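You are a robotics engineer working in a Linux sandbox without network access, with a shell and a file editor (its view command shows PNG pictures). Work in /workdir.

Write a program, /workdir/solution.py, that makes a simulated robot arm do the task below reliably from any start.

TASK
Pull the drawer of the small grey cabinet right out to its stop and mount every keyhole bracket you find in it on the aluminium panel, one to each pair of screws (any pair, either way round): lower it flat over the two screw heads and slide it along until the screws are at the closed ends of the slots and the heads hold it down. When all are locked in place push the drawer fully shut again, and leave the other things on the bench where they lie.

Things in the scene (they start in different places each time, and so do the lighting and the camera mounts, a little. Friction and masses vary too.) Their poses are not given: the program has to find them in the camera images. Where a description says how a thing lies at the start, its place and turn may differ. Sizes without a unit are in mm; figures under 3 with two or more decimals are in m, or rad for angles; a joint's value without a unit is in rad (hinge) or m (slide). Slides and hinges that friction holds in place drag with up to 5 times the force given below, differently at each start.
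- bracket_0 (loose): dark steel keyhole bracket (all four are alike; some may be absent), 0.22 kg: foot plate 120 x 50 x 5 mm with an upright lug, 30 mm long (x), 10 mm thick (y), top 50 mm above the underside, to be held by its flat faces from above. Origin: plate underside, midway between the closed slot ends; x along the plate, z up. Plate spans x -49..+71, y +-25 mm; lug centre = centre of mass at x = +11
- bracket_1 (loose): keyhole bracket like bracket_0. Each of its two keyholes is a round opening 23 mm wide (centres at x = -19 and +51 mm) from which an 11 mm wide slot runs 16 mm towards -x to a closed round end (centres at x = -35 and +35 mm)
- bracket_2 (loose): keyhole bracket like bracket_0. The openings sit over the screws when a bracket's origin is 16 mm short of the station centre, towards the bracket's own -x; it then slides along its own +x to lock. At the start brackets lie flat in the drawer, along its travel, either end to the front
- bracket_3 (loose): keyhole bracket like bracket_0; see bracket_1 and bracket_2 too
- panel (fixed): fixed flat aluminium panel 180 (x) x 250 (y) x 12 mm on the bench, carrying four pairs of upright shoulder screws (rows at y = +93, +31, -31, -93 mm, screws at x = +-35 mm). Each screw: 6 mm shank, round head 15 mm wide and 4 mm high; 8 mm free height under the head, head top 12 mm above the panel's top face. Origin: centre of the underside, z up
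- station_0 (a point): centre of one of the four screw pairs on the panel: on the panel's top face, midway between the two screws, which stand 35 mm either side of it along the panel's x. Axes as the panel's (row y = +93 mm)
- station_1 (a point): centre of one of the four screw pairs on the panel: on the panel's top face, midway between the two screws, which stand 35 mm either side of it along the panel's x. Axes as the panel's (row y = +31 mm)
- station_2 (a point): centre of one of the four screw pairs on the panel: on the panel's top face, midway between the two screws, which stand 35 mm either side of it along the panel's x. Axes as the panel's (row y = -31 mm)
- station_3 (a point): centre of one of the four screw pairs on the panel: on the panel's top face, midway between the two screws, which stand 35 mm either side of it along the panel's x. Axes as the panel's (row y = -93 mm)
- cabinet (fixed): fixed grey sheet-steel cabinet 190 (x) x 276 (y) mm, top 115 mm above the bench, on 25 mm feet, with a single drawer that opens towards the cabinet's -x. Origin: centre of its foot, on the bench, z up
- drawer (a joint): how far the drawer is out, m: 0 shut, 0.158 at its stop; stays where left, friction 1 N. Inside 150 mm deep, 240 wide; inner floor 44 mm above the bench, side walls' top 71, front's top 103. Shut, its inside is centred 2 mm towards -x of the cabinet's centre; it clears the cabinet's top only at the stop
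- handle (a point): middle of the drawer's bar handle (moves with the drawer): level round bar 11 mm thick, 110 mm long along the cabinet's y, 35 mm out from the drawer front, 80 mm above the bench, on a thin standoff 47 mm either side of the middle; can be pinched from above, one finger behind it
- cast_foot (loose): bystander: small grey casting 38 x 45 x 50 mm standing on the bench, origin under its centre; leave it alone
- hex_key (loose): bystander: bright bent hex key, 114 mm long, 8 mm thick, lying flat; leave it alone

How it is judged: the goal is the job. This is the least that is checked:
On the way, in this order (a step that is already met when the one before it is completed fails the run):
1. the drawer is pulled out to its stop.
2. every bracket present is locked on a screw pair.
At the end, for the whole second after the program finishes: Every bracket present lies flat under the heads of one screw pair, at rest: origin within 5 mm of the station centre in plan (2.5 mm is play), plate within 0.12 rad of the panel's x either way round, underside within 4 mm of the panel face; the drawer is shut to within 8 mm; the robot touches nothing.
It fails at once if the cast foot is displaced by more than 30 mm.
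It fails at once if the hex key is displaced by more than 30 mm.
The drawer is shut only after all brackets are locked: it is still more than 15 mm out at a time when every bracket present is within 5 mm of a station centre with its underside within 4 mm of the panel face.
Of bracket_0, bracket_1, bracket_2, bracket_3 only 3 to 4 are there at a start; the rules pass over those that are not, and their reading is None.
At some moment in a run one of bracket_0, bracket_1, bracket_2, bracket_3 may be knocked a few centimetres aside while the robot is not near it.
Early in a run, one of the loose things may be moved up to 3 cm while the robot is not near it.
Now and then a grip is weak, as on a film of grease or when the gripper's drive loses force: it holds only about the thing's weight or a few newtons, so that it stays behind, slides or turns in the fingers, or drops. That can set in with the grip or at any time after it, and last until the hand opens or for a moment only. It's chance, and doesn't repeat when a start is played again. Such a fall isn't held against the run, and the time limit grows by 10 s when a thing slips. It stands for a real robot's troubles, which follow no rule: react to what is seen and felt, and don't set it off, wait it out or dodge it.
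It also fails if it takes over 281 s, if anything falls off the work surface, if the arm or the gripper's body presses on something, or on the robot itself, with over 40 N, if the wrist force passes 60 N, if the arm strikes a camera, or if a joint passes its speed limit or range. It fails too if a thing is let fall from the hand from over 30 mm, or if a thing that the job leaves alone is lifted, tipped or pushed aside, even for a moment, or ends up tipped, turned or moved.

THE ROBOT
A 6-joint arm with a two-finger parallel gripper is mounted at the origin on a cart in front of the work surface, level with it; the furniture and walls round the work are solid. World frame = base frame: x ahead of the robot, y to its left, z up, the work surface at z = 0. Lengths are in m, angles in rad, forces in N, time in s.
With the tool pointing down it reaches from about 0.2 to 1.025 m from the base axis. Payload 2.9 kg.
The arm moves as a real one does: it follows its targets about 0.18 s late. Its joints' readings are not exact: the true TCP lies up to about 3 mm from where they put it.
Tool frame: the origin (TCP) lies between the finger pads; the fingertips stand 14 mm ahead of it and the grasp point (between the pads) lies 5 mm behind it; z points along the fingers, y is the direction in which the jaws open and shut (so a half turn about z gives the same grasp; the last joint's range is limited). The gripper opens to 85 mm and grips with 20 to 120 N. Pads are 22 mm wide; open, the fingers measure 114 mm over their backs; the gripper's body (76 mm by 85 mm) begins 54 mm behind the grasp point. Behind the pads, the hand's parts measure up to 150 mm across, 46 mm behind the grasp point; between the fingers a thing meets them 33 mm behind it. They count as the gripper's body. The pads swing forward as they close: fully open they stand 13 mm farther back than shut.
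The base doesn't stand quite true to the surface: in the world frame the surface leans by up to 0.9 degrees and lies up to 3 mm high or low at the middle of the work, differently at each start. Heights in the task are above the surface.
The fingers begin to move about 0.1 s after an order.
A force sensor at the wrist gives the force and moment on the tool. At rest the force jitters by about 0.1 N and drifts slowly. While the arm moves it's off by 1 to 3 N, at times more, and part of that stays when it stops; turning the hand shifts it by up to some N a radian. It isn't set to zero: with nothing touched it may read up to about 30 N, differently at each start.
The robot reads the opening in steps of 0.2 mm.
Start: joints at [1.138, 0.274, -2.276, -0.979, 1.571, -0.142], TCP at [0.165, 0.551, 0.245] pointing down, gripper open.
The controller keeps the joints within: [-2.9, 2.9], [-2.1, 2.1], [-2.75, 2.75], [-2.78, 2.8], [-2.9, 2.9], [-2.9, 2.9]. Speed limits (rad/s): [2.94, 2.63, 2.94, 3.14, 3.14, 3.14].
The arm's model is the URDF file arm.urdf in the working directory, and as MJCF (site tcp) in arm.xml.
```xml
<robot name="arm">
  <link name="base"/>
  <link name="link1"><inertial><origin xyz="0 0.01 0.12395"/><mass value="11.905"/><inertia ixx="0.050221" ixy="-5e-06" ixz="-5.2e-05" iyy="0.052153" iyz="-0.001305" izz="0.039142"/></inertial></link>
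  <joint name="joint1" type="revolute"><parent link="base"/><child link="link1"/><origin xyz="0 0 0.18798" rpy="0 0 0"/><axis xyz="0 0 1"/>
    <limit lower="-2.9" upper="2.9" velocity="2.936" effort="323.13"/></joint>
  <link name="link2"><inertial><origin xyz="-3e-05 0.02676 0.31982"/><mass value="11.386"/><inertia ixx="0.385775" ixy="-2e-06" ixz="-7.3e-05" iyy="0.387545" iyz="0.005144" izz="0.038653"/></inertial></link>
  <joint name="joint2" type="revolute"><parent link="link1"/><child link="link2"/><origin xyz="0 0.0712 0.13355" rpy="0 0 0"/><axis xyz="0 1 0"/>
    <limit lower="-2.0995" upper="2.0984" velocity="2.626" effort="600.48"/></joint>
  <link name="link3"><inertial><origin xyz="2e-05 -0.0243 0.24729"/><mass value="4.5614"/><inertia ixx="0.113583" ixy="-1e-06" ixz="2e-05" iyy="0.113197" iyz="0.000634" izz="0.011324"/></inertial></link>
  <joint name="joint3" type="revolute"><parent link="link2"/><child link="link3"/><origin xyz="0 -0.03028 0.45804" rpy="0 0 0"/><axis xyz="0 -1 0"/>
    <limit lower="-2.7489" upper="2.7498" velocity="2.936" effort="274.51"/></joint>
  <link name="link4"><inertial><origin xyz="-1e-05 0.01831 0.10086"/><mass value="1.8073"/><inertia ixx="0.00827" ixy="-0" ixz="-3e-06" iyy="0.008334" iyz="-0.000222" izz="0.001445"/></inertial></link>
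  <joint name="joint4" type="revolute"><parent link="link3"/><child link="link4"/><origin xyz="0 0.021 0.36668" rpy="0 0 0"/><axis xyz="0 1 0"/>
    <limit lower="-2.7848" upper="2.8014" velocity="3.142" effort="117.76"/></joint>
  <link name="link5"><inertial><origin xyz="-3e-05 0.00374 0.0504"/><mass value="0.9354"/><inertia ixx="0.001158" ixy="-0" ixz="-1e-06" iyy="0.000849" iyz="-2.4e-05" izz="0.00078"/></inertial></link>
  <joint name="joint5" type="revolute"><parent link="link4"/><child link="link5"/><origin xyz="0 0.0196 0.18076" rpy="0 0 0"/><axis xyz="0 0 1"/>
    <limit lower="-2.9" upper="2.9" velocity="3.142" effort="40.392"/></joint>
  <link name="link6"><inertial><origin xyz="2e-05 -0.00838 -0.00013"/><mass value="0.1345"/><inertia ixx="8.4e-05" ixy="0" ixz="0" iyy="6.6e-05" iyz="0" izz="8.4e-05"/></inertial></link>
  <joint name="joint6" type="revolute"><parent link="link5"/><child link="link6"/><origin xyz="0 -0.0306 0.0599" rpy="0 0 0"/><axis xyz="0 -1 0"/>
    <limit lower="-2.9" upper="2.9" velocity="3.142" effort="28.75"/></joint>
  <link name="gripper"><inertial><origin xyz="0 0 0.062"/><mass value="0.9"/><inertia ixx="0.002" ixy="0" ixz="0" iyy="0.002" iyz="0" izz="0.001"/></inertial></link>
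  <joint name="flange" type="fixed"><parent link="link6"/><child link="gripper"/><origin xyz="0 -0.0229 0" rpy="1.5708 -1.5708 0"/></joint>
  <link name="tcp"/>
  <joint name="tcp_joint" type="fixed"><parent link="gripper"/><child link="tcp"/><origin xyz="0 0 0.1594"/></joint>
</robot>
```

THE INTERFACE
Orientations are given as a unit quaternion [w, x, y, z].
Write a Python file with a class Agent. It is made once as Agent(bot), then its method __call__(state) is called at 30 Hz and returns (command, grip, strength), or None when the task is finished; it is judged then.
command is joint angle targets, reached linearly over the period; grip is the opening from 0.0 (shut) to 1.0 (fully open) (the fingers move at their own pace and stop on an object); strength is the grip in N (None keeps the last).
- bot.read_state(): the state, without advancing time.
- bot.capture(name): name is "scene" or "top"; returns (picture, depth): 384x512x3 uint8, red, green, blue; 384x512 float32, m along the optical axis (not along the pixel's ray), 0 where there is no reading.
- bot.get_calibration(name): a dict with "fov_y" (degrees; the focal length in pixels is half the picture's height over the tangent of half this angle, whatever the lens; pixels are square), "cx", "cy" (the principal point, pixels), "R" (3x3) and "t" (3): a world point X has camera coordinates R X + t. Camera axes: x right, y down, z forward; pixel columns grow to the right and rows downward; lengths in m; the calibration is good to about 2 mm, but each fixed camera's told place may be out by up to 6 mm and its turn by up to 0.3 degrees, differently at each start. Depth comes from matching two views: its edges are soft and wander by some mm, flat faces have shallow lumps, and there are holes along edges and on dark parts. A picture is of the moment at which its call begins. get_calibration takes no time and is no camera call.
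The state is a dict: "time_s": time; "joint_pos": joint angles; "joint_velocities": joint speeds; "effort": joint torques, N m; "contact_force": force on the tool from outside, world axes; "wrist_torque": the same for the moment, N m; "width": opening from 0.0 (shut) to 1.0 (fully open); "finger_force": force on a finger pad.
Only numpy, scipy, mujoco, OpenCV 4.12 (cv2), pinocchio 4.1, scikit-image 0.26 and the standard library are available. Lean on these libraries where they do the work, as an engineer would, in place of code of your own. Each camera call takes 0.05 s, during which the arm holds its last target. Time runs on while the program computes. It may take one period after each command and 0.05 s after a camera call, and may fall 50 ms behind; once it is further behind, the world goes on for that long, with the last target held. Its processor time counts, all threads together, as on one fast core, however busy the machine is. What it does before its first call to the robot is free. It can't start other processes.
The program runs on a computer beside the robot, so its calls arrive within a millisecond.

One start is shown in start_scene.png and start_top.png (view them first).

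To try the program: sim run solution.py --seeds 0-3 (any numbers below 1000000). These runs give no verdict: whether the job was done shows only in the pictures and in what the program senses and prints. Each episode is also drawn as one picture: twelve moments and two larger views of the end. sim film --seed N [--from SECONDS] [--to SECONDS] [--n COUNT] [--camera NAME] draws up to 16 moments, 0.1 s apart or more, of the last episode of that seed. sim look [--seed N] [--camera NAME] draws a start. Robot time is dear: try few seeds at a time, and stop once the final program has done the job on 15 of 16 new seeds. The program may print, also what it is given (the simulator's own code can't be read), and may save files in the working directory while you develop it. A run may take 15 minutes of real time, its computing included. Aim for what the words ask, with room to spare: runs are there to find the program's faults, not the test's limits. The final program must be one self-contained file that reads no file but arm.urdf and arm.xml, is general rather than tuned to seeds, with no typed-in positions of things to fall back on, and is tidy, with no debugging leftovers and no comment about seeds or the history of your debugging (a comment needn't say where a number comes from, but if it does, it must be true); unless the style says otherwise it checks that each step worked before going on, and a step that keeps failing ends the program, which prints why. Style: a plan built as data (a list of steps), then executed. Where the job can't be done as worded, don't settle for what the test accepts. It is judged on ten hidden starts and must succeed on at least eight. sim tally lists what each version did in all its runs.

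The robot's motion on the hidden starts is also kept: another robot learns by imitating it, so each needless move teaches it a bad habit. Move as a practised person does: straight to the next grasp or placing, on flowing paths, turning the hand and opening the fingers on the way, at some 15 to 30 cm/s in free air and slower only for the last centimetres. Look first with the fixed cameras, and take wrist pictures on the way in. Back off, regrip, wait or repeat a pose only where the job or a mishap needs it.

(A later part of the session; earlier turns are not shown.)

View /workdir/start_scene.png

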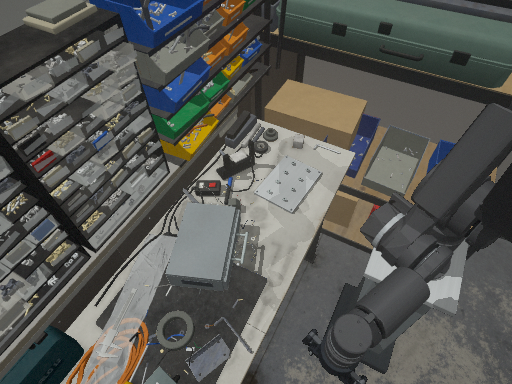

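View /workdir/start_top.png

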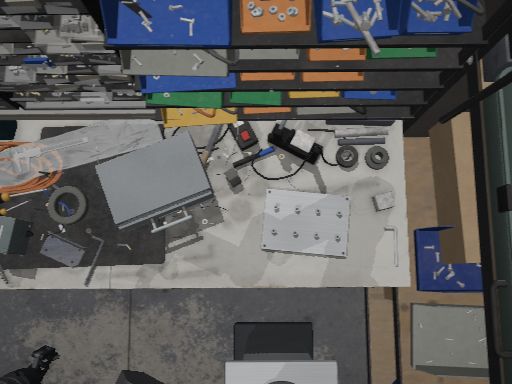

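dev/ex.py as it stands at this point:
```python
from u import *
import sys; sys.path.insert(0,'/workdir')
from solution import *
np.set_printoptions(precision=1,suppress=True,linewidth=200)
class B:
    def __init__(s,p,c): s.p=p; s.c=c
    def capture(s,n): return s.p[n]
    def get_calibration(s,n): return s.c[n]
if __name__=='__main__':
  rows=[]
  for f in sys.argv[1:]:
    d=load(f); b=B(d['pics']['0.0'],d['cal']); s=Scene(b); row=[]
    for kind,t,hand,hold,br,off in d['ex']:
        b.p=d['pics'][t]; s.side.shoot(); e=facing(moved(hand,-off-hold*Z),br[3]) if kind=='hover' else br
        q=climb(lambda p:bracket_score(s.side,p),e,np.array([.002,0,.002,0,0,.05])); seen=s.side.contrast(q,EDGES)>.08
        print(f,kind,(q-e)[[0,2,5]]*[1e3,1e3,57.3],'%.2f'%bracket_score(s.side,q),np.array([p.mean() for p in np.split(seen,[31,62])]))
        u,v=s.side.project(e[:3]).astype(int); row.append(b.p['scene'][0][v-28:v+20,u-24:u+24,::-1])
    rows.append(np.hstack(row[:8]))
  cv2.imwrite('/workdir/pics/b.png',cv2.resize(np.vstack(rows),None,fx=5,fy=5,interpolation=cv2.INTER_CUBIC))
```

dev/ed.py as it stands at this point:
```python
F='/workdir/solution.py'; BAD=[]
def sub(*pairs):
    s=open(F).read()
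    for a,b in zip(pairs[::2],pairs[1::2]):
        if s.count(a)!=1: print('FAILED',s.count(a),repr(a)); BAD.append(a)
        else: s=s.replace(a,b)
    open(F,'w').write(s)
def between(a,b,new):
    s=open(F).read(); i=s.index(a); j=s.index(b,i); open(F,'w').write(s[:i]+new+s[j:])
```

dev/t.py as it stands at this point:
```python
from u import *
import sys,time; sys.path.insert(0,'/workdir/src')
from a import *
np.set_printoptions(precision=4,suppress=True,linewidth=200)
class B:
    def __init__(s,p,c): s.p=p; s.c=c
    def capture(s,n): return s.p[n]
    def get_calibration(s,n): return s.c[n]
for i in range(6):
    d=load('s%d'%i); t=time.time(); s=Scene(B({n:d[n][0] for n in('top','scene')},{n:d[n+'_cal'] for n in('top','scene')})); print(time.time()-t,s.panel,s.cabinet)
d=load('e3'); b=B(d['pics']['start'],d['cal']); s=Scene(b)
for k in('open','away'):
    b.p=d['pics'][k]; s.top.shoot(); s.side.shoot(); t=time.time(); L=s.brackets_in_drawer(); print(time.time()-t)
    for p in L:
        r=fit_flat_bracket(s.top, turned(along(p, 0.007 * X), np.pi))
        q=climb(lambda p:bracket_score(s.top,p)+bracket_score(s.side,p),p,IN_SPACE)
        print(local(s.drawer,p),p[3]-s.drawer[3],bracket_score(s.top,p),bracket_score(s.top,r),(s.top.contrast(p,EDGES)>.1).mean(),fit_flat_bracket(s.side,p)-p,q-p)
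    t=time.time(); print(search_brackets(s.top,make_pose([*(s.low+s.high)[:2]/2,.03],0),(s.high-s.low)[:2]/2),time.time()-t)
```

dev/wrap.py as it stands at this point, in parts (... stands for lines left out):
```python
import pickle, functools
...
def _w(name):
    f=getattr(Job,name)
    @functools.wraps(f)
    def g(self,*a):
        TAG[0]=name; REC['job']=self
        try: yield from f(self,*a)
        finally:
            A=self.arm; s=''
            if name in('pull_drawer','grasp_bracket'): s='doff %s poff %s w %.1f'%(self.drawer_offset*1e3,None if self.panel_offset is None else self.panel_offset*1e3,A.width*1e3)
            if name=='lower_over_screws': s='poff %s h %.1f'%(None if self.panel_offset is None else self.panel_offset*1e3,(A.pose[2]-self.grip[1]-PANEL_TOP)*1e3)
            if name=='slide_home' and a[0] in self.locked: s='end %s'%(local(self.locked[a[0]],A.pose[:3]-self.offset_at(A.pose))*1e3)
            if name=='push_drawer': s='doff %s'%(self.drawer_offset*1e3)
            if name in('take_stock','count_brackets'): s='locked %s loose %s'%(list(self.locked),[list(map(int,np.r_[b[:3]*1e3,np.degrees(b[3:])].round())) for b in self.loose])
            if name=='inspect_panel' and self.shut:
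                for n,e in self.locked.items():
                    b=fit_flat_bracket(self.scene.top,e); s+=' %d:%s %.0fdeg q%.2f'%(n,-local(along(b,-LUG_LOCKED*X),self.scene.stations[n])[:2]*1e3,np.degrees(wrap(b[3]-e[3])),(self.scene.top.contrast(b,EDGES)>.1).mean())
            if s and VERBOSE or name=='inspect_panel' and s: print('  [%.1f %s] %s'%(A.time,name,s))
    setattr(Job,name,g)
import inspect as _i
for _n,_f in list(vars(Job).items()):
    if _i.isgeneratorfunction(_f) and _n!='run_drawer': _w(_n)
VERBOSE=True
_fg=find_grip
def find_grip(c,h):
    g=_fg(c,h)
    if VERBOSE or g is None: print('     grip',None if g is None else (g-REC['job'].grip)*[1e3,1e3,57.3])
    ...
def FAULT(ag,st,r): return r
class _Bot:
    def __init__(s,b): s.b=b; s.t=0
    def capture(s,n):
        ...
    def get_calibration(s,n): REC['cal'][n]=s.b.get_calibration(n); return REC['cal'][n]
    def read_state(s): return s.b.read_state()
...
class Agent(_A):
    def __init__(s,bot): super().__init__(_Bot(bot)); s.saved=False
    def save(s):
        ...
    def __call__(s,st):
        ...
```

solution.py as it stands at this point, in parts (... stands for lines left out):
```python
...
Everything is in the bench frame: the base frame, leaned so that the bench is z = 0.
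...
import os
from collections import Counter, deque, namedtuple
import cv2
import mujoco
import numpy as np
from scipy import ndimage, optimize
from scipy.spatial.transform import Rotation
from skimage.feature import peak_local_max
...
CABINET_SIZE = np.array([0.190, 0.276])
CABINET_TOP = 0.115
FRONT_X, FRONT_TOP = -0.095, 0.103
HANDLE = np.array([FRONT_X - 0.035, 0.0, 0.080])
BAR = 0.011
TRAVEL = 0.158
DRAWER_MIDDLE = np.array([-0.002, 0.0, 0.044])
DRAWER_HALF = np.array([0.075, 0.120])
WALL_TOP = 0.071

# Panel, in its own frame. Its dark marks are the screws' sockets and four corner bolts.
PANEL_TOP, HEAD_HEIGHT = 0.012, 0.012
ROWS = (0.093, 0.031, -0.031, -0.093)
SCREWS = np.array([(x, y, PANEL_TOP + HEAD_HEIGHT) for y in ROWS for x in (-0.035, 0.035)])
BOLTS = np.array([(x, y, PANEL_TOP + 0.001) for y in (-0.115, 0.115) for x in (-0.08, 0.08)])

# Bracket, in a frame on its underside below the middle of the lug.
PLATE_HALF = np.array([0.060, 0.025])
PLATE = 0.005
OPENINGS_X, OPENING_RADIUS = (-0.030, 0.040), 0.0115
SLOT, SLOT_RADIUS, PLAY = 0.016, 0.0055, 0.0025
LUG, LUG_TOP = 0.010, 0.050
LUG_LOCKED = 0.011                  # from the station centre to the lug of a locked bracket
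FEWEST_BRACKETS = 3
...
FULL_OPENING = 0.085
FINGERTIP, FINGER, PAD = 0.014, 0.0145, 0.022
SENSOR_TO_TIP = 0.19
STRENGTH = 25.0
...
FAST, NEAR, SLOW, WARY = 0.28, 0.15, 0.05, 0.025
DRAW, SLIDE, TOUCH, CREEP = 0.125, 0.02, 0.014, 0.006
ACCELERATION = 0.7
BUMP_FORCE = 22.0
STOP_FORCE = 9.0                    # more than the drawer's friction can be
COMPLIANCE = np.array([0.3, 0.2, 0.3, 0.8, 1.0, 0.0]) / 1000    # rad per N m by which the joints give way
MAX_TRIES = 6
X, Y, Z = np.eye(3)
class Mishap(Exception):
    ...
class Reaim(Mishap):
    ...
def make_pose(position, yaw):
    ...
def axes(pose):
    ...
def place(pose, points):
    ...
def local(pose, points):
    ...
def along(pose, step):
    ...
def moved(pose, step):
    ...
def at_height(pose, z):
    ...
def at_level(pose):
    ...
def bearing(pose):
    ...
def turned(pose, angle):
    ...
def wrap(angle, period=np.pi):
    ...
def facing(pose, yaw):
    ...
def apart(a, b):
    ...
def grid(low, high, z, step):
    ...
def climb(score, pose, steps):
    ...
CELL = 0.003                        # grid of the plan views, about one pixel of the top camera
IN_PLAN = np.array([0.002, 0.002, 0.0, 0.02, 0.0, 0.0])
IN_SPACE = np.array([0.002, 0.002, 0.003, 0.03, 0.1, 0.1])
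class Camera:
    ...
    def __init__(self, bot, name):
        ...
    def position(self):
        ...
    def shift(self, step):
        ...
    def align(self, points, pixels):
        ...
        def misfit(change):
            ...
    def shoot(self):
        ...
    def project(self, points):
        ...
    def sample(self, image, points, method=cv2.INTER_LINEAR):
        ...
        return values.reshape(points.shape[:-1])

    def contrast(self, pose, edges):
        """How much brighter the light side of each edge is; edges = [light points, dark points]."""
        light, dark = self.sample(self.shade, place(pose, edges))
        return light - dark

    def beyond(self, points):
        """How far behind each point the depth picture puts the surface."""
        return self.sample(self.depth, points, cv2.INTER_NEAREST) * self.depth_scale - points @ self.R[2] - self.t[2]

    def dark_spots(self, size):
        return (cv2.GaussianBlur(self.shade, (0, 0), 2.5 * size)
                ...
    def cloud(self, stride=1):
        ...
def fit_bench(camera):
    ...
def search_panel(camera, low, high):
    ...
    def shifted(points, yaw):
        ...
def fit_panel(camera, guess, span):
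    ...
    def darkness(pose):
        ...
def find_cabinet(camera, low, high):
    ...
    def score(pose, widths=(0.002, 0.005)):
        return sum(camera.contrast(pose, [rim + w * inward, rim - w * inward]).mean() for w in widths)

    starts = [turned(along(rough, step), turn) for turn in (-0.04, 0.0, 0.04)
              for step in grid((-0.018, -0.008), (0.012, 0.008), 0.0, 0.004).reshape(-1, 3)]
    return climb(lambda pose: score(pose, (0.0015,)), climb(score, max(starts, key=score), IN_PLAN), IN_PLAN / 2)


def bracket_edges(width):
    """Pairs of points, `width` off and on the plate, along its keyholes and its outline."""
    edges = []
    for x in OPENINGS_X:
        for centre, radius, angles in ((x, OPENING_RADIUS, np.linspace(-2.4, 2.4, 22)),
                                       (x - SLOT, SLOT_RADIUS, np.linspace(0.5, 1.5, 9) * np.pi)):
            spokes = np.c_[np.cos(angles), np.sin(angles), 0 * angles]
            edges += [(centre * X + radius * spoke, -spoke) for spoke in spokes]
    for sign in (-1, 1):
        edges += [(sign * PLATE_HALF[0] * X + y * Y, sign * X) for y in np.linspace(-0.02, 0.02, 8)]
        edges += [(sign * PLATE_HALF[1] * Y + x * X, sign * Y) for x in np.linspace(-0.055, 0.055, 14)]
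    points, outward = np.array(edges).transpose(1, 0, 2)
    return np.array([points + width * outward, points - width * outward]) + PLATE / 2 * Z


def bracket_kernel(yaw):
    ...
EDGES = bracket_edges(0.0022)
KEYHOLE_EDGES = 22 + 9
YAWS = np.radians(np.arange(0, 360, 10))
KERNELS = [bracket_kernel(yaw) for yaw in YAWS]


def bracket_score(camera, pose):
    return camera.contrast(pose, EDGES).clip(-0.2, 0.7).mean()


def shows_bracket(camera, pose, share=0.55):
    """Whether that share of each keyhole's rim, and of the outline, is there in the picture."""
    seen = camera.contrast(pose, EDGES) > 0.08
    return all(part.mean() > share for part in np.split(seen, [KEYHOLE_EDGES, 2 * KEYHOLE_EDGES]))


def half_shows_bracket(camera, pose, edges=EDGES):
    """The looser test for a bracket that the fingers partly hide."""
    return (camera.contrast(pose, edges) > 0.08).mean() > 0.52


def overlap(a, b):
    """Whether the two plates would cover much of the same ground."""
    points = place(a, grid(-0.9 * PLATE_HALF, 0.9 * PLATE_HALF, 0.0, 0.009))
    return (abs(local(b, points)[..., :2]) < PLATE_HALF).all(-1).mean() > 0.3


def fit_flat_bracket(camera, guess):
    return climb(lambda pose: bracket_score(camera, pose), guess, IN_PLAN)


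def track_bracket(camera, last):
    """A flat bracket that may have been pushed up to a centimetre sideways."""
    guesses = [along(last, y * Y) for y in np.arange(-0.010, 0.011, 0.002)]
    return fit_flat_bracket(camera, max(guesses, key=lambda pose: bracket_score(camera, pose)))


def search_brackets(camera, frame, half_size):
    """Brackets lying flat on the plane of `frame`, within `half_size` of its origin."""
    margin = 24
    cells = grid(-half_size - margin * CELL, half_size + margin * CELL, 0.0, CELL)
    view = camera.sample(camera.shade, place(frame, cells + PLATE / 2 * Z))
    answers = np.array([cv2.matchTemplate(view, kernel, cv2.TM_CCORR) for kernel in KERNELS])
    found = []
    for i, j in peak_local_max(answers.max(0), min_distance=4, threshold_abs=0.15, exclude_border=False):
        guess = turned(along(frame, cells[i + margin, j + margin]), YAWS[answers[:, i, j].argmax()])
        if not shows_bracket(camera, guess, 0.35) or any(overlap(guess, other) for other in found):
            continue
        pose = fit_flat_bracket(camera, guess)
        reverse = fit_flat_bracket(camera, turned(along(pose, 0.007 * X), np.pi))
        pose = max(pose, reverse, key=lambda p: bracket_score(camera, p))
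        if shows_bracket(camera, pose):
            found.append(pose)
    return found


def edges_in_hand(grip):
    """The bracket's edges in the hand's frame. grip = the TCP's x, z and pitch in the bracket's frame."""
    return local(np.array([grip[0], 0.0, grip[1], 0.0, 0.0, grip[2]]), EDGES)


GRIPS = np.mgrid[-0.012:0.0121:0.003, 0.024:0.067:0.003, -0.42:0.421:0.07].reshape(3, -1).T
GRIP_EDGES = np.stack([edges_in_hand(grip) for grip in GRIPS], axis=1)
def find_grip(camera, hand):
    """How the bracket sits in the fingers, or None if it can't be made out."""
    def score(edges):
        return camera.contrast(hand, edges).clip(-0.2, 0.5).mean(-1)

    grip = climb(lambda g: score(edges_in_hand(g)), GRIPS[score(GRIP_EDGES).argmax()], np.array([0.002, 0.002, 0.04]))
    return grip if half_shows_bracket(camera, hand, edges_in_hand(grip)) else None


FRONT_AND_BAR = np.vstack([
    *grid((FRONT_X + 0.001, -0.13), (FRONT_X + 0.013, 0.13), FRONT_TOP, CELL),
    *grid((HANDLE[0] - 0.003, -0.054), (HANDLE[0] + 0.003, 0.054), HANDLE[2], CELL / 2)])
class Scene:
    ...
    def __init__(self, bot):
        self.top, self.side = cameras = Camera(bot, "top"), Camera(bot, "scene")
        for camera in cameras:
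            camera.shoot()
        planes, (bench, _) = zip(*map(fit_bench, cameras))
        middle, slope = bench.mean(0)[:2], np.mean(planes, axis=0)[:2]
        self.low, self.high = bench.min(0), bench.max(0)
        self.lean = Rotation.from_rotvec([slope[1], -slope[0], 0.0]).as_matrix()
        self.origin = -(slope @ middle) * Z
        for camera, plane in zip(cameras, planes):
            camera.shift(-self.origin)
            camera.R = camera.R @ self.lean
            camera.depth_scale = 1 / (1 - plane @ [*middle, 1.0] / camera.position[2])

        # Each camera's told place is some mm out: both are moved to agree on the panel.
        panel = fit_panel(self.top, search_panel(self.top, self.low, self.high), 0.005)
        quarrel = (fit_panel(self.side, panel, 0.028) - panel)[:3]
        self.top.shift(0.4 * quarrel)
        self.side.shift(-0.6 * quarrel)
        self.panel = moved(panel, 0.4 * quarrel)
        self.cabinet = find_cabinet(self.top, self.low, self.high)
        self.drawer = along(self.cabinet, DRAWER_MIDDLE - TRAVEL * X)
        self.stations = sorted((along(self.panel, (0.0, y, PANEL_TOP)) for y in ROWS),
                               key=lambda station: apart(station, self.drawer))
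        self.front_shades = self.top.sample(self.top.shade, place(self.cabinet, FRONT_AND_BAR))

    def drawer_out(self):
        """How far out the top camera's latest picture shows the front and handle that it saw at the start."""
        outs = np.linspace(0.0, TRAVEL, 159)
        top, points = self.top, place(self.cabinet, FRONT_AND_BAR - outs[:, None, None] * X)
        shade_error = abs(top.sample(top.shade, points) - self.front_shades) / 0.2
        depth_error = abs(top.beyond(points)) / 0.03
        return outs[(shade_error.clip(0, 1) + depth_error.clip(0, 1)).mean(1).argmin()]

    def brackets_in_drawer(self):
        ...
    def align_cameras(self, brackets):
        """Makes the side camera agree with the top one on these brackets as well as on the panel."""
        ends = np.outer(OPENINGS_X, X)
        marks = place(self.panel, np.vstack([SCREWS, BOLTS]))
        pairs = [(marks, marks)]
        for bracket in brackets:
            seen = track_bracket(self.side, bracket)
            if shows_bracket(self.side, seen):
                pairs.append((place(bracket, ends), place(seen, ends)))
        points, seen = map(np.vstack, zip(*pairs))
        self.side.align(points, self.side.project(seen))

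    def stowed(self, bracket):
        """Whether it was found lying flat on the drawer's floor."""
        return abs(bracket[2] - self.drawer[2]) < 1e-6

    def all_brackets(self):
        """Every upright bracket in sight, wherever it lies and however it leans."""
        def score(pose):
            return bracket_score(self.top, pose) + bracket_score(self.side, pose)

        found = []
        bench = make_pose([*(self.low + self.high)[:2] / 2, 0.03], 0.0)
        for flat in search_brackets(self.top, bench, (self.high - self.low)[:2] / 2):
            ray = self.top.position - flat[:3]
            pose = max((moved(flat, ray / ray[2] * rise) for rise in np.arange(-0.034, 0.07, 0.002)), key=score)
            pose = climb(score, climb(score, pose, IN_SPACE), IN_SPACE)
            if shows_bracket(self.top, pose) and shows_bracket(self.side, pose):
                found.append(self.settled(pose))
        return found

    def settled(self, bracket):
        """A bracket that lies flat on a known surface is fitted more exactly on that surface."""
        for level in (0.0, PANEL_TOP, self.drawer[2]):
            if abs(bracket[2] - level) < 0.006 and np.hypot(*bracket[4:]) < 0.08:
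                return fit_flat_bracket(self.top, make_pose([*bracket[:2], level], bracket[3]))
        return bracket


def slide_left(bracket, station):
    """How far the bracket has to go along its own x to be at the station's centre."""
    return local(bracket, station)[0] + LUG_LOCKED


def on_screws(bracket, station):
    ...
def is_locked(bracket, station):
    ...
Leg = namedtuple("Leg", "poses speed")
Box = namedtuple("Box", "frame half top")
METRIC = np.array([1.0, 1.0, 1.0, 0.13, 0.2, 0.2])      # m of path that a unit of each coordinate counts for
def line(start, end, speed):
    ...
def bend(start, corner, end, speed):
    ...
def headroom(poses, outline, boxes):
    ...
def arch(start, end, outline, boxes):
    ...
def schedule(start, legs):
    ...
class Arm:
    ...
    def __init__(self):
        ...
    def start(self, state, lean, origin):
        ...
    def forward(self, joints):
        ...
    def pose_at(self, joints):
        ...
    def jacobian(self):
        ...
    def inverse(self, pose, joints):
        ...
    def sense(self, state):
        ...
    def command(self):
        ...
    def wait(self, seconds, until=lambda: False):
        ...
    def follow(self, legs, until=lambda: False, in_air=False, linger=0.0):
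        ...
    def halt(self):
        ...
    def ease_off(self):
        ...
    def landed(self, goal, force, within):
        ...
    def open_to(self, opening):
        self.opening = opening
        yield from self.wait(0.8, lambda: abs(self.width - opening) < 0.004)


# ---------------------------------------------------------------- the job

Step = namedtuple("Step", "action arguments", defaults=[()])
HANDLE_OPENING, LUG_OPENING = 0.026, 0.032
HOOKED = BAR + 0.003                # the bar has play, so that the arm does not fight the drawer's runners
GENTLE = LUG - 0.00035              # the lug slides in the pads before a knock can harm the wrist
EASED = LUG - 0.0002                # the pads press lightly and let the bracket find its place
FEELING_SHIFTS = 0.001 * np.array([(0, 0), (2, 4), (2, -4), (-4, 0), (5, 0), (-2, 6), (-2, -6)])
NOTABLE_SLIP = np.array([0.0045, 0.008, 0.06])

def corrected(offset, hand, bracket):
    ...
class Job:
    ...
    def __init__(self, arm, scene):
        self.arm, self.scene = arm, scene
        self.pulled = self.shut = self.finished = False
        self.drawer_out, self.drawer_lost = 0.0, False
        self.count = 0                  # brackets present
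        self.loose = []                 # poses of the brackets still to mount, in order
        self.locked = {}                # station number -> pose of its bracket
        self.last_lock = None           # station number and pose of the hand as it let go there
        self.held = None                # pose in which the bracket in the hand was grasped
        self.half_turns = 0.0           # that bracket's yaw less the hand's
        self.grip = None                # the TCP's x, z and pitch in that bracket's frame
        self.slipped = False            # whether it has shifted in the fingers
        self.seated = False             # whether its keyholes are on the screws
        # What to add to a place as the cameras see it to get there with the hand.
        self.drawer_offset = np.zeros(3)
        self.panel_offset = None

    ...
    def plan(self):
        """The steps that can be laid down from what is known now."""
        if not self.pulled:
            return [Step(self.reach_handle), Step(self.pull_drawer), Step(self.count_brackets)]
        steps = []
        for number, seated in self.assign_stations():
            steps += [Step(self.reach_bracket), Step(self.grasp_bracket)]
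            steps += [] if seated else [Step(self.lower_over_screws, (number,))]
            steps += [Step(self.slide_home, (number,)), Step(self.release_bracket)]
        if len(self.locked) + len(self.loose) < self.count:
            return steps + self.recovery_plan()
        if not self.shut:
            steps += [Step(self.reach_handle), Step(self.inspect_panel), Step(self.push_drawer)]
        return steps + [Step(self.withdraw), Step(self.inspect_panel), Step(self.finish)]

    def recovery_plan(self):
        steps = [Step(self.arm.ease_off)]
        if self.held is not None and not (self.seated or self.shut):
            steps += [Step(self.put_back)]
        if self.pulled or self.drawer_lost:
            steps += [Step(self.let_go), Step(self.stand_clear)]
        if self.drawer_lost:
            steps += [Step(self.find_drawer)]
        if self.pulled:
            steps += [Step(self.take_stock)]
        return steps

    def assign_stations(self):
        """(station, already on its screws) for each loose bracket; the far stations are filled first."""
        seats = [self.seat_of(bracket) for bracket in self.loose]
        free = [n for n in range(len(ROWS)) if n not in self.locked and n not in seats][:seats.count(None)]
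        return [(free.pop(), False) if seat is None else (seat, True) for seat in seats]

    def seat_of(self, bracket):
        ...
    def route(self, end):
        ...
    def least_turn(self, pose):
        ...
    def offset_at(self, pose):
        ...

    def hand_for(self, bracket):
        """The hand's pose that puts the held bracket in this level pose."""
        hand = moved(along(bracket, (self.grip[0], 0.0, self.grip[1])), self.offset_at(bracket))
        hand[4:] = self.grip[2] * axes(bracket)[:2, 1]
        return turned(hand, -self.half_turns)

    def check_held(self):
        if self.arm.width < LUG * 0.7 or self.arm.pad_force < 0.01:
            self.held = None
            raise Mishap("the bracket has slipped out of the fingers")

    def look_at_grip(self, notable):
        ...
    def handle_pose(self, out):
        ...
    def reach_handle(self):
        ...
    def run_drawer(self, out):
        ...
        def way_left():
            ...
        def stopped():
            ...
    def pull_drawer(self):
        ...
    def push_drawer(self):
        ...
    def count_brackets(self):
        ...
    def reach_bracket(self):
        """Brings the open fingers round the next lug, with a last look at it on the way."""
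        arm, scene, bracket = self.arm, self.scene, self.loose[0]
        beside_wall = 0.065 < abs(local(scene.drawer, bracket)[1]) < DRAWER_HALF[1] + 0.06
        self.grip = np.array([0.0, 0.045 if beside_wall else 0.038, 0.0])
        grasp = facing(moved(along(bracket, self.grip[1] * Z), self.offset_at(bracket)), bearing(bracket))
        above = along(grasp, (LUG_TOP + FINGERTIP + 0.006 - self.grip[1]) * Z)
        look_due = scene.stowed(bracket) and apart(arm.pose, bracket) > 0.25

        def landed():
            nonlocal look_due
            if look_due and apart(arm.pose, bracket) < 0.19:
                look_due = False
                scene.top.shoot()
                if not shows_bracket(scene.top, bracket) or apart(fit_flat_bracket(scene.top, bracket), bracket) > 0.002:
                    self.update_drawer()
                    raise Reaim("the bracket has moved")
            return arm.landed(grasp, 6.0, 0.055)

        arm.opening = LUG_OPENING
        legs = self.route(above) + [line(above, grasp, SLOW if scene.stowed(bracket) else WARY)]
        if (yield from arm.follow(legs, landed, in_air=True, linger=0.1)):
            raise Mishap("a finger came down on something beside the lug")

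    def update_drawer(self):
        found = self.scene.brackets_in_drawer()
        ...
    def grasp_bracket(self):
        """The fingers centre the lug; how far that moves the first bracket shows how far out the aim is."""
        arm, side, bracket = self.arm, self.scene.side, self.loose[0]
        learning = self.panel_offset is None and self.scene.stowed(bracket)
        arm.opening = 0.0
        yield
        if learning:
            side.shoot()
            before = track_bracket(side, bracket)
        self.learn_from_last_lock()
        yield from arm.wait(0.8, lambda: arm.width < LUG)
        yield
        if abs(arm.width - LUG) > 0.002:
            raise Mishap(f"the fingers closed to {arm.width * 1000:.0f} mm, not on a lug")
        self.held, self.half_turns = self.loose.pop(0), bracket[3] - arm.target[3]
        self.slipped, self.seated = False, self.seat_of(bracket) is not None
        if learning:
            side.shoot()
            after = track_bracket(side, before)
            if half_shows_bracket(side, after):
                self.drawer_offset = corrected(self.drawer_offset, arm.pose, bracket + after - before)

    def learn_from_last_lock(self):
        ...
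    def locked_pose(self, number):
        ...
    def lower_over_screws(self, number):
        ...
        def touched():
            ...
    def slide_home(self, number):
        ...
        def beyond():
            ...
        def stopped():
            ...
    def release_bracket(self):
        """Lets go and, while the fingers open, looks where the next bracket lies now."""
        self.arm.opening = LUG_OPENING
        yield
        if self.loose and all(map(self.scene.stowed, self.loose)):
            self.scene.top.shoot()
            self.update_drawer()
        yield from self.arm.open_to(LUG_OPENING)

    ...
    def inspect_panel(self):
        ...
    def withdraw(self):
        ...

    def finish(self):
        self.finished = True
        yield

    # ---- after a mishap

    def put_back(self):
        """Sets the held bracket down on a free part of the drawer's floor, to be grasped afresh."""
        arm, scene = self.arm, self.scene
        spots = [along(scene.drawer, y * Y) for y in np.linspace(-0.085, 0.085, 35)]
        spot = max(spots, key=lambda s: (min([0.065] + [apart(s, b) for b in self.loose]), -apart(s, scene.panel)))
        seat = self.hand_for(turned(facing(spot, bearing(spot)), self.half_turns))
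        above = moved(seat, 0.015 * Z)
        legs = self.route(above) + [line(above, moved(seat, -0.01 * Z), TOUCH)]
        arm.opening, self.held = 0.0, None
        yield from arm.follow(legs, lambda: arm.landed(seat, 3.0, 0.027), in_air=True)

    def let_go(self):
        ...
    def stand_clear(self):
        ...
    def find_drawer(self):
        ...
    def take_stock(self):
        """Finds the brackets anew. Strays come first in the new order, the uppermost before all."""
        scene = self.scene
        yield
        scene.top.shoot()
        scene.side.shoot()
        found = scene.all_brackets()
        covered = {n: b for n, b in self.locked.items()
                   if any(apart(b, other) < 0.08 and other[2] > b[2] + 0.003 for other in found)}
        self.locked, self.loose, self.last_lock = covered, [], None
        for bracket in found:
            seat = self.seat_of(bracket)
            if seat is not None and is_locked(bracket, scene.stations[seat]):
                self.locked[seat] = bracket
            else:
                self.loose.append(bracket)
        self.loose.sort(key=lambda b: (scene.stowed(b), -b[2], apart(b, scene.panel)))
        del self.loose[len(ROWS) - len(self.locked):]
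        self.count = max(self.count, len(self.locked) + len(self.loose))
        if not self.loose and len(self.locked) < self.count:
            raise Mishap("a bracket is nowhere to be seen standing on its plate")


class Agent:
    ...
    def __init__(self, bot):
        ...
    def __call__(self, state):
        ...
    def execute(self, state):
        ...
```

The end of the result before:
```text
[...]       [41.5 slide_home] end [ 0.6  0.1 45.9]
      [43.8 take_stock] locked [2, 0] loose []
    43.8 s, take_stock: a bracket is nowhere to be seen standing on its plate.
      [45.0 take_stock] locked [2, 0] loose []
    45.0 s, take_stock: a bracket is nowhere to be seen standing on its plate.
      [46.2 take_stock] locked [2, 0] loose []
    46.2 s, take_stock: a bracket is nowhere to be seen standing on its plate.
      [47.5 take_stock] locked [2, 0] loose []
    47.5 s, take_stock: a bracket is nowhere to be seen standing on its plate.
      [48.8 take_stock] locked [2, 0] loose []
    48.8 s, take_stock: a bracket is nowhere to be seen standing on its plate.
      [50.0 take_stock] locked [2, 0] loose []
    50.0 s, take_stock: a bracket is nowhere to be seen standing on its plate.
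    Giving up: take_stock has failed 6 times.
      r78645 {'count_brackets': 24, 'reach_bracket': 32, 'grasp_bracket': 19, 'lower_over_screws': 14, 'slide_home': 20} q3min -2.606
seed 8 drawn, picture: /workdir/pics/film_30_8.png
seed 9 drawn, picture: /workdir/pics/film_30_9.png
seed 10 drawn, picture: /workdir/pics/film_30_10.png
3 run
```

```bash
cd /workdir/dev; for r in 76052 78645; do cp ../data/r$r.pkl ../data/d$r.pkl; done; cat > st.py <<'E'
from ex import *
rows=[]
for arg in sys.argv[1:]:
    f,*ts=arg.split(':'); d=load(f); b=B(d['pics']['0.0'],d['cal']); s=Scene(b); ks=[k for k,p in d['pics'].items() if len(p)==2]
    b.p=d['pics'][ks[1]]; s.top.shoot(); s.side.shoot(); s.align_cameras(s.brackets_in_drawer())
    for t in ts:
        k=min(ks,key=lambda k:abs(float(k)-float(t))); b.p=d['pics'][k]; s.top.shoot(); s.side.shoot(); L=s.all_brackets(); row=[]
        for c,(u,v,w,h) in((s.top,(115,170,250,125)),(s.side,(190,150,150,125))):
            im=cv2.resize(b.p[c.name][0][v:v+h,u:u+w,::-1],None,fx=4,fy=4,interpolation=cv2.INTER_CUBIC)
            for p in L:
                for q in (c.project(place(p,[(-.06,-.025,.005),(.06,-.025,.005),(.06,.025,.005),(-.06,.025,.005),(-.015,0,.05),(.015,0,.05)]))-(u,v))*4+1.5: cv2.circle(im,tuple(q.round().astype(int).tolist()),2,(0,0,255),-1)
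            row.append(im)
        rows.append(np.hstack(row))
        for p in L: print(f,k,p[:3]*1e3,np.degrees(p[3:]),'%.2f %.2f'%(bracket_score(s.top,p),bracket_score(s.side,p)))
cv2.imwrite('/workdir/pics/b.png',np.vstack(rows))
E
python3 st.py d78645:12.7:33.5:45
```

View /workdir/pics/b.png

```text
d78645 12.7 [506.7 406.4  44.5] [12.5 16.7  3.9] 0.40 0.33
d78645 12.7 [573.5 -26.7  12. ] [193.2  -6.6  -1.1] 0.39 0.21
d78645 12.7 [530.1 291.7  44. ] [14.9  0.   0. ] 0.38 0.28
d78645 33.5 [ 516.8 -166.1   12. ] [194.4   0.    0. ] 0.43 0.24
d78645 33.5 [510.  408.7  44. ] [12.  0.  0.] 0.38 0.27
d78645 45.0 [ 516.8 -166.    12. ] [194.5   0.    0. ] 0.43 0.24
d78645 45.0 [509.5 -41.1  12.6] [14.7 -5.3 -1.6] 0.41 0.26
```

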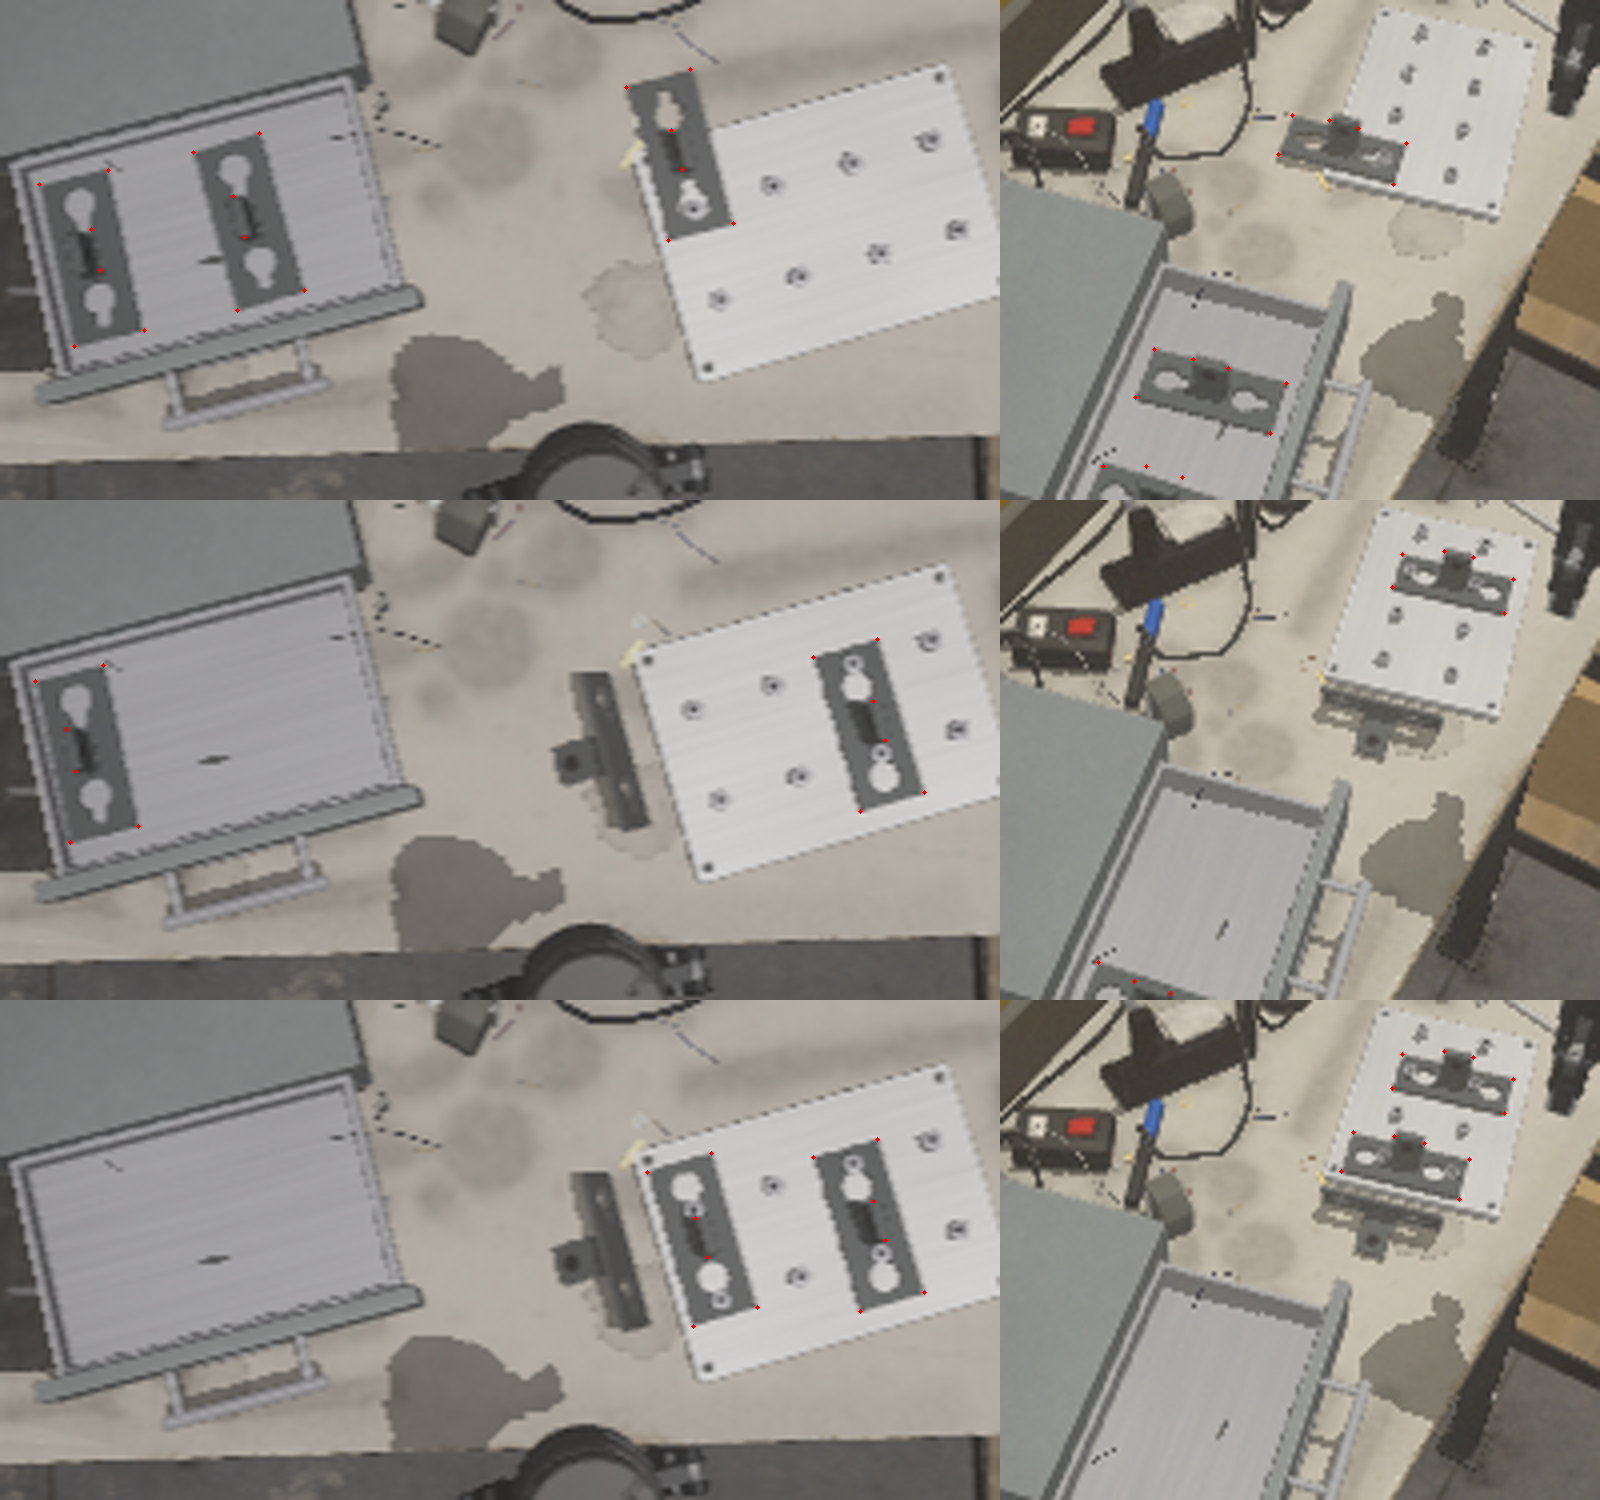

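```bash
cd /workdir/dev; set -e; python3 - <<'E'
from ed import *
between("def bracket_edges(","def overlap(",'''class Outline:
    """Edges of a dark thing on a lighter ground, in parts that must each be seen.

    A part is a list of (point, direction to the light side), in the thing's own frame.
    """
    YAWS = np.radians(np.arange(0, 360, 10))
    REACH = 24                      # cells from the middle of a filter to its border

    def __init__(self, parts):
        points, outward = np.concatenate(parts).transpose(1, 0, 2)
        sides = np.array([1.0, -1.0])[:, None, None]
        self.edges = points + 0.0022 * sides * outward
        self.part_ends = np.cumsum([len(part) for part in parts])[:-1]
        self.filters = np.zeros((len(self.YAWS), 2 * self.REACH + 1, 2 * self.REACH + 1), np.float32)
        for weights, yaw in zip(self.filters, self.YAWS):
            cells = np.rint(place(make_pose(0 * Z, yaw), points + 0.004 * sides * outward) / CELL).astype(int)
            np.add.at(weights, (cells[..., 0] + self.REACH, cells[..., 1] + self.REACH), sides[..., 0] / len(points))

    def score(self, camera, pose):
        return camera.contrast(pose, self.edges).clip(-0.2, 0.7).mean()

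    def seen(self, camera, pose, share=0.55):
        there = camera.contrast(pose, self.edges) > LEAST_CONTRAST
        return all(part.mean() > share for part in np.split(there, self.part_ends))

    def fit(self, camera, guess):
        return climb(lambda pose: self.score(camera, pose), guess, IN_PLAN)

    def track(self, camera, last):
        """Fits a thing that may have been pushed up to a centimetre sideways."""
        guesses = [along(last, y * Y) for y in np.arange(-0.010, 0.011, 0.002)]
        return self.fit(camera, max(guesses, key=lambda pose: self.score(camera, pose)))

    def guesses(self, camera, frame, half_size):
        """Likely poses on the plane of `frame`, within `half_size` of its origin, best first."""
        cells = grid(-half_size - self.REACH * CELL, half_size + self.REACH * CELL, 0.0, CELL)
        view = camera.sample(camera.shade, place(frame, cells))
        answers = np.array([cv2.matchTemplate(view, weights, cv2.TM_CCORR) for weights in self.filters])
        for i, j in peak_local_max(answers.max(0), min_distance=4, threshold_abs=0.12, exclude_border=False):
            guess = turned(along(frame, cells[i + self.REACH, j + self.REACH]), self.YAWS[answers[:, i, j].argmax()])
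            if partly_seen(camera, guess, self.edges, 0.45):
                yield guess


def partly_seen(camera, pose, edges, share=0.52):
    """The looser test, for a thing that the fingers partly hide."""
    return (camera.contrast(pose, edges) > LEAST_CONTRAST).mean() > share


def straight_edge(start, end, outward, count):
    return [(point, outward) for point in np.linspace(start, end, count)]


def standing_outline():
    """A bracket standing on its plate: the two keyholes and the rim."""
    (x, y), z = PLATE_HALF, PLATE / 2

    def arc(centre, radius, angles):
        spokes = np.c_[np.cos(angles), np.sin(angles), 0 * angles]
        return [((centre, 0.0, z) + radius * spoke, -spoke) for spoke in spokes]

    keyholes = [arc(centre, OPENING_RADIUS, np.linspace(-2.4, 2.4, 22))
                + arc(centre - SLOT, SLOT_RADIUS, np.linspace(0.5, 1.5, 9) * np.pi) for centre in OPENINGS_X]
    rim = []
    for s in (-1, 1):
        rim += straight_edge((s * x, -0.02, z), (s * x, 0.02, z), s * X, 8)
        rim += straight_edge((-0.055, s * y, z), (0.055, s * y, z), s * Y, 14)
    return Outline([*keyholes, rim])


def fallen_outline():
    """From above, a bracket resting on a long edge (the x axis) and on the tip of its lug (towards +y)."""
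    lower = straight_edge((-0.056, -0.0046, 0.002), (0.056, -0.0046, 0.002), -Y, 24)
    upper, ends, lug = [], [], straight_edge((-0.012, 0.0533, 0.009), (0.012, 0.0533, 0.009), Y, 10)
    for s in (-1, 1):
        upper += straight_edge((s * 0.02, 0.0203, 0.0457), (s * 0.056, 0.0203, 0.0457), Y, 12)
        ends += straight_edge((s * 0.06, 0.0, 0.01), (s * 0.06, 0.014, 0.04), s * X, 6)
        lug += straight_edge((s * 0.015, 0.033, 0.018), (s * 0.015, 0.05, 0.01), s * X, 8)
    return Outline([lower, upper, ends, lug])


STANDING, FALLEN = standing_outline(), fallen_outline()


''')
between("def half_shows_bracket","def edges_in_hand",'''def search_brackets(camera, frame, half_size):
    """Brackets standing on the plane of `frame`, within `half_size` of its origin."""
    found = []
    for guess in STANDING.guesses(camera, frame, half_size):
        if STANDING.seen(camera, guess, 0.3) and not any(overlap(guess, other) for other in found):
            pose = STANDING.fit(camera, guess)
            reverse = STANDING.fit(camera, turned(along(pose, 0.007 * X), np.pi))
            pose = max(pose, reverse, key=lambda p: STANDING.score(camera, p))
            if STANDING.seen(camera, pose):
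                found.append(pose)
    return found


''')
between("    def all_brackets","def slide_left",'''    def level_under(self, pose):
        """Height of the surface below a place, with the drawer out."""
        surfaces = ((self.drawer, DRAWER_HALF, self.drawer[2]), (self.cabinet, CABINET_SIZE / 2, CABINET_TOP),
                    (self.panel, PANEL_HALF, PANEL_TOP))
        return next((z for frame, half, z in surfaces if (abs(local(frame, pose)[:2]) < half).all()), 0.0)

    def standing_brackets(self):
        """Every bracket that both cameras see right way up, wherever it lies and however it leans."""
        def score(pose):
            return STANDING.score(self.top, pose) + STANDING.score(self.side, pose)

        found = []
        for flat in (search_brackets(self.top, at_height(self.cabinet, CABINET_TOP), CABINET_SIZE / 2)
                     + search_brackets(self.top, self.drawer, DRAWER_HALF + 0.02)
                     + search_brackets(self.top, at_height(self.bench, PANEL_TOP), self.bench_half)):
            heights = flat[2] + np.arange(-0.016, 0.05, 0.002)
            pose = max((self.top.same_sight(flat, z) for z in heights), key=score)
            if not any(apart(pose, other) < 0.02 for other in found):
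                pose = climb(score, climb(score, pose, IN_SPACE), IN_SPACE)
                if STANDING.seen(self.top, pose) and partly_seen(self.side, pose, STANDING.edges):
                    found.append(self.settled(pose))
        return found

    def settled(self, bracket):
        """A bracket whose middle is down on a surface lies flat, and is fitted more exactly so."""
        level = self.level_under(bracket)
        if abs(bracket[2] - level) < (0.006 if np.hypot(*bracket[4:]) < 0.08 else 0.003):
            return STANDING.fit(self.top, at_level(at_height(bracket, level)))
        return bracket

    def fallen_bracket(self):
        """A bracket on its side, where there was nothing so dark at the start; or None."""
        top = self.top
        for guess in FALLEN.guesses(top, at_height(self.bench, 0.03), self.bench_half):
            level = self.level_under(guess)
            pose = FALLEN.track(top, at_height(top.same_sight(guess, level + 0.02), level))
            darkening = top.sample(self.first_shade - top.shade, place(pose, FALLEN.edges[1]))
            if FALLEN.seen(top, pose, 0.65) and np.median(darkening) > 0.2:
                return pose
        return None


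''')
import re
s=open(F).read()
s=s.replace("half_shows_bracket(camera, hand,","partly_seen(camera, hand,")
s=re.sub(r"half_shows_bracket\((\w+), (\w+)\)",r"partly_seen(\1, \2, STANDING.edges)",s)
for a,b in(("shows_bracket(","STANDING.seen("),("fit_flat_bracket(","STANDING.fit("),("track_bracket(","STANDING.track("),("grip[2]]), EDGES)","grip[2]]), STANDING.edges)"),("self.low, self.high","low, high")): s=s.replace(a,b)
open(F,'w').write(s)
w=open('wrap.py').read().replace("fit_flat_bracket","STANDING.fit").replace(",EDGES",",STANDING.edges").replace(">55 and",">42 and").replace("_n!='run_drawer'","_n not in('run_drawer','close_on')"); open('wrap.py','w').write(w)
w=open('st.py').read().replace("bracket_score","STANDING.score").replace("L=s.all_brackets();","L=s.standing_brackets(); q=s.fallen_bracket(); print('fallen',None if q is None else q*1e3);"); open('st.py','w').write(w)
sub("IN_PLAN = ","LEAST_CONTRAST = 0.08               # of an edge, in log brightness\nIN_PLAN = ","PANEL_TOP, HEAD_HEIGHT =","PANEL_HALF = np.array([0.090, 0.125])\nPANEL_TOP, HEAD_HEIGHT =",
"bench.min(0), bench.max(0)\n","bench.min(0), bench.max(0)\n        self.bench, self.bench_half = make_pose((low + high) / 2, 0.0), (high - low)[:2] / 2\n",
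"        self.front_shades = self.top.sample(self.top.shade, place(self.cabinet, FRONT_AND_BAR))\n","        self.first_shade = self.top.shade\n",
"        shade_error = abs(top.sample(top.shade, points) - self.front_shades) / 0.2","        shade_error = abs(top.sample(top.shade, points) - top.sample(self.first_shade, points[0])) / 0.2",
"    def beyond(self, points",'''    def same_sight(self, pose, z):
        """The pose moved along its line of sight to height z."""
        ray = self.position - pose[:3]
        return moved(pose, ray * (z - pose[2]) / ray[2])

    def beyond(self, points''',
"        self.locked = {} ","        self.fallen = None              # pose of a bracket that lies on its side\n        self.left_behind = None         # where a bracket that slipped at the lift should still be\n        self.locked = {} ",
'''        steps = []
        for number, seated in self.assign_stations():
            steps += [Step(self.reach_bracket), Step(self.grasp_bracket)]
            steps += [] if seated else [Step(self.lower_over_screws, (number,))]
''','''        if self.fallen is not None:
            return [Step(self.grasp_fallen), Step(self.stand_up), Step(self.stand_clear), Step(self.take_stock)]
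        steps = []
        for bracket, number in zip(self.loose, self.assign_stations()):
            steps += [Step(self.reach_bracket), Step(self.grasp_bracket)]
            if self.seat_of(bracket) is None:
                steps += [] if self.scene.stowed(bracket) else [Step(self.lift_free)]
                steps += [Step(self.lower_over_screws, (number,))]
''',"return steps + self.recovery_plan()","return steps + [Step(self.stand_clear), Step(self.take_stock)]",
"(station, already on its screws) for each loose bracket; the far stations are filled first.","A station for each loose bracket: the one it is on, or else a free one, the far ones first.",
"[(free.pop(), False) if seat is None else (seat, True) for seat in seats]","[free.pop() if seat is None else seat for seat in seats]",
"        steps = [Step(self.arm.ease_off)]\n","        if self.left_behind is not None:\n            return [Step(self.look_below)]\n        steps = [Step(self.arm.ease_off)]\n",
'''            self.held = None
            raise Mishap("the bracket has slipped''','''            if self.scene.stowed(self.held) and apart(self.arm.pose, self.held) < 0.01:
                self.left_behind = self.held
            self.held = None
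            raise Mishap("the bracket has slipped''',
'''        yield from arm.wait(0.8, lambda: arm.width < LUG)
        yield
        if abs(arm.width - LUG) > 0.002:
            raise Mishap(f"the fingers closed to {arm.width * 1000:.0f} mm, not on a lug")
        self.held, self.half_turns = self.loose.pop(0), bracket[3] - arm.target[3]
        self.slipped, self.seated = False, self.seat_of(bracket) is not None
''','''        yield from self.close_on(bracket, LUG)
        del self.loose[0]
''',"    def check_held(",'''    def close_on(self, bracket, thickness):
        arm = self.arm
        arm.opening = 0.0
        yield from arm.wait(0.8, lambda: arm.width < thickness)
        yield
        if abs(arm.width - thickness) > 0.002:
            raise Mishap(f"the fingers closed to {arm.width * 1000:.0f} mm, not {thickness * 1000:.0f}")
        self.held, self.half_turns = bracket, bracket[3] - arm.target[3]
        self.slipped, self.seated = False, self.seat_of(bracket) is not None

    def check_held(''',
"    def put_back(",'''    def look_below(self):
        """A bracket that stayed behind can be grasped again at once, if it is seen still lying there."""
        bracket, self.left_behind = self.left_behind, None
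        side = self.scene.side
        yield from self.arm.open_to(LUG_OPENING)
        side.shoot()
        seen = STANDING.track(side, bracket)
        if apart(seen, bracket) > 0.008 or not partly_seen(side, seen, STANDING.edges):
            raise Mishap("the bracket is not where it was")
        self.loose.insert(0, seen)

    def lift_free(self):
        """Raises a stray bracket gently, first drawing it from under any screw head that is over a slot."""
        arm, bracket = self.arm, self.held
        free = arm.target
        for screw in local(bracket, place(self.scene.panel, SCREWS - 0.004 * Z)):
            for x in OPENINGS_X:
                if -SLOT - 0.005 < screw[0] - x < OPENING_RADIUS and abs(screw[1]) < OPENING_RADIUS and screw[2] > 0:
                    free = moved(arm.target, axes(at_level(bracket)) @ (screw[0] - x, screw[1], 0.0))
        arm.opening = GENTLE
        yield from arm.follow([line(arm.target, free, TOUCH), line(free, moved(free, 0.016 * Z), WARY)],
                              self.check_held)
        arm.opening = 0.0

    def grasp_fallen(self):
        """Takes a bracket that lies on its side by the plate's upper edge, next to the lug."""
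        arm, bracket = self.arm, self.fallen
        self.grip = np.array([0.032, 0.047, 0.0])
        grasp = facing(moved(along(bracket, (self.grip[0], 0.014, self.grip[1])), self.offset_at(bracket)),
                       bearing(bracket))
        above = moved(grasp, 0.03 * Z)
        arm.opening = WIDE_OPENING
        legs = self.route(above) + [line(above, grasp, WARY)]
        if (yield from arm.follow(legs, lambda: arm.landed(grasp, 6.0, 0.055), in_air=True, linger=0.1)):
            raise Mishap("a finger came down on something beside the plate")
        yield from self.close_on(bracket, PLATE)

    def stand_up(self):
        """Rests the plate's lower edge on the cabinet, leaning past its balance, and lets it settle flat."""
        arm = self.arm
        spot = turned(self.least_turn(at_height(self.scene.cabinet, CABINET_TOP)), self.half_turns)
        spot[4:] = 0.7 * axes(spot)[:2, 0]
        rest = turned(along(spot, (self.grip[0], 0.0, self.grip[1])), -self.half_turns)
        above = moved(rest, 0.016 * Z)

        def touched():
            self.check_held()
            return arm.landed(rest, 3.0, 0.02)

        yield from arm.follow(self.route(above) + [line(above, moved(rest, -0.008 * Z), TOUCH)], touched, in_air=True)
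        self.held = None
        yield from arm.open_to(PLATE + 0.011)
        yield from arm.follow([line(arm.target, along(arm.target, 0.035 * Z), SLOW)])

    def put_back(''',"HANDLE_OPENING, LUG_OPENING = 0.026, 0.032","HANDLE_OPENING, LUG_OPENING, WIDE_OPENING = 0.026, 0.032, 0.042",
'''        arm.opening = LUG_OPENING
        legs = self.route''','''        arm.opening = WIDE_OPENING if bracket[4:].any() else LUG_OPENING
        legs = self.route''',"scene.all_brackets()","scene.standing_brackets()",
'''        if not self.loose and len(self.locked) < self.count:
            raise Mishap("a bracket is nowhere to be seen standing on its plate")''','''        missing = len(self.locked) + len(self.loose) < self.count
        self.fallen = scene.fallen_bracket() if missing else None
        if missing and self.fallen is None and not self.loose:
            raise Mishap("a bracket is nowhere to be seen")''')
assert not BAD
E
python3 st.py d76052:12:27:42 d78645:12.7:17.8:33.5:45 r65208:37.5
```

```text
Traceback (most recent call last):
  File "<stdin>", line 87, in <module>
  File "/workdir/dev/ed.py", line 9, in between
    s=open(F).read(); i=s.index(a); j=s.index(b,i); open(F,'w').write(s[:i]+new+s[j:])
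                        ~~~~~~~^^^
ValueError: substring not found
```

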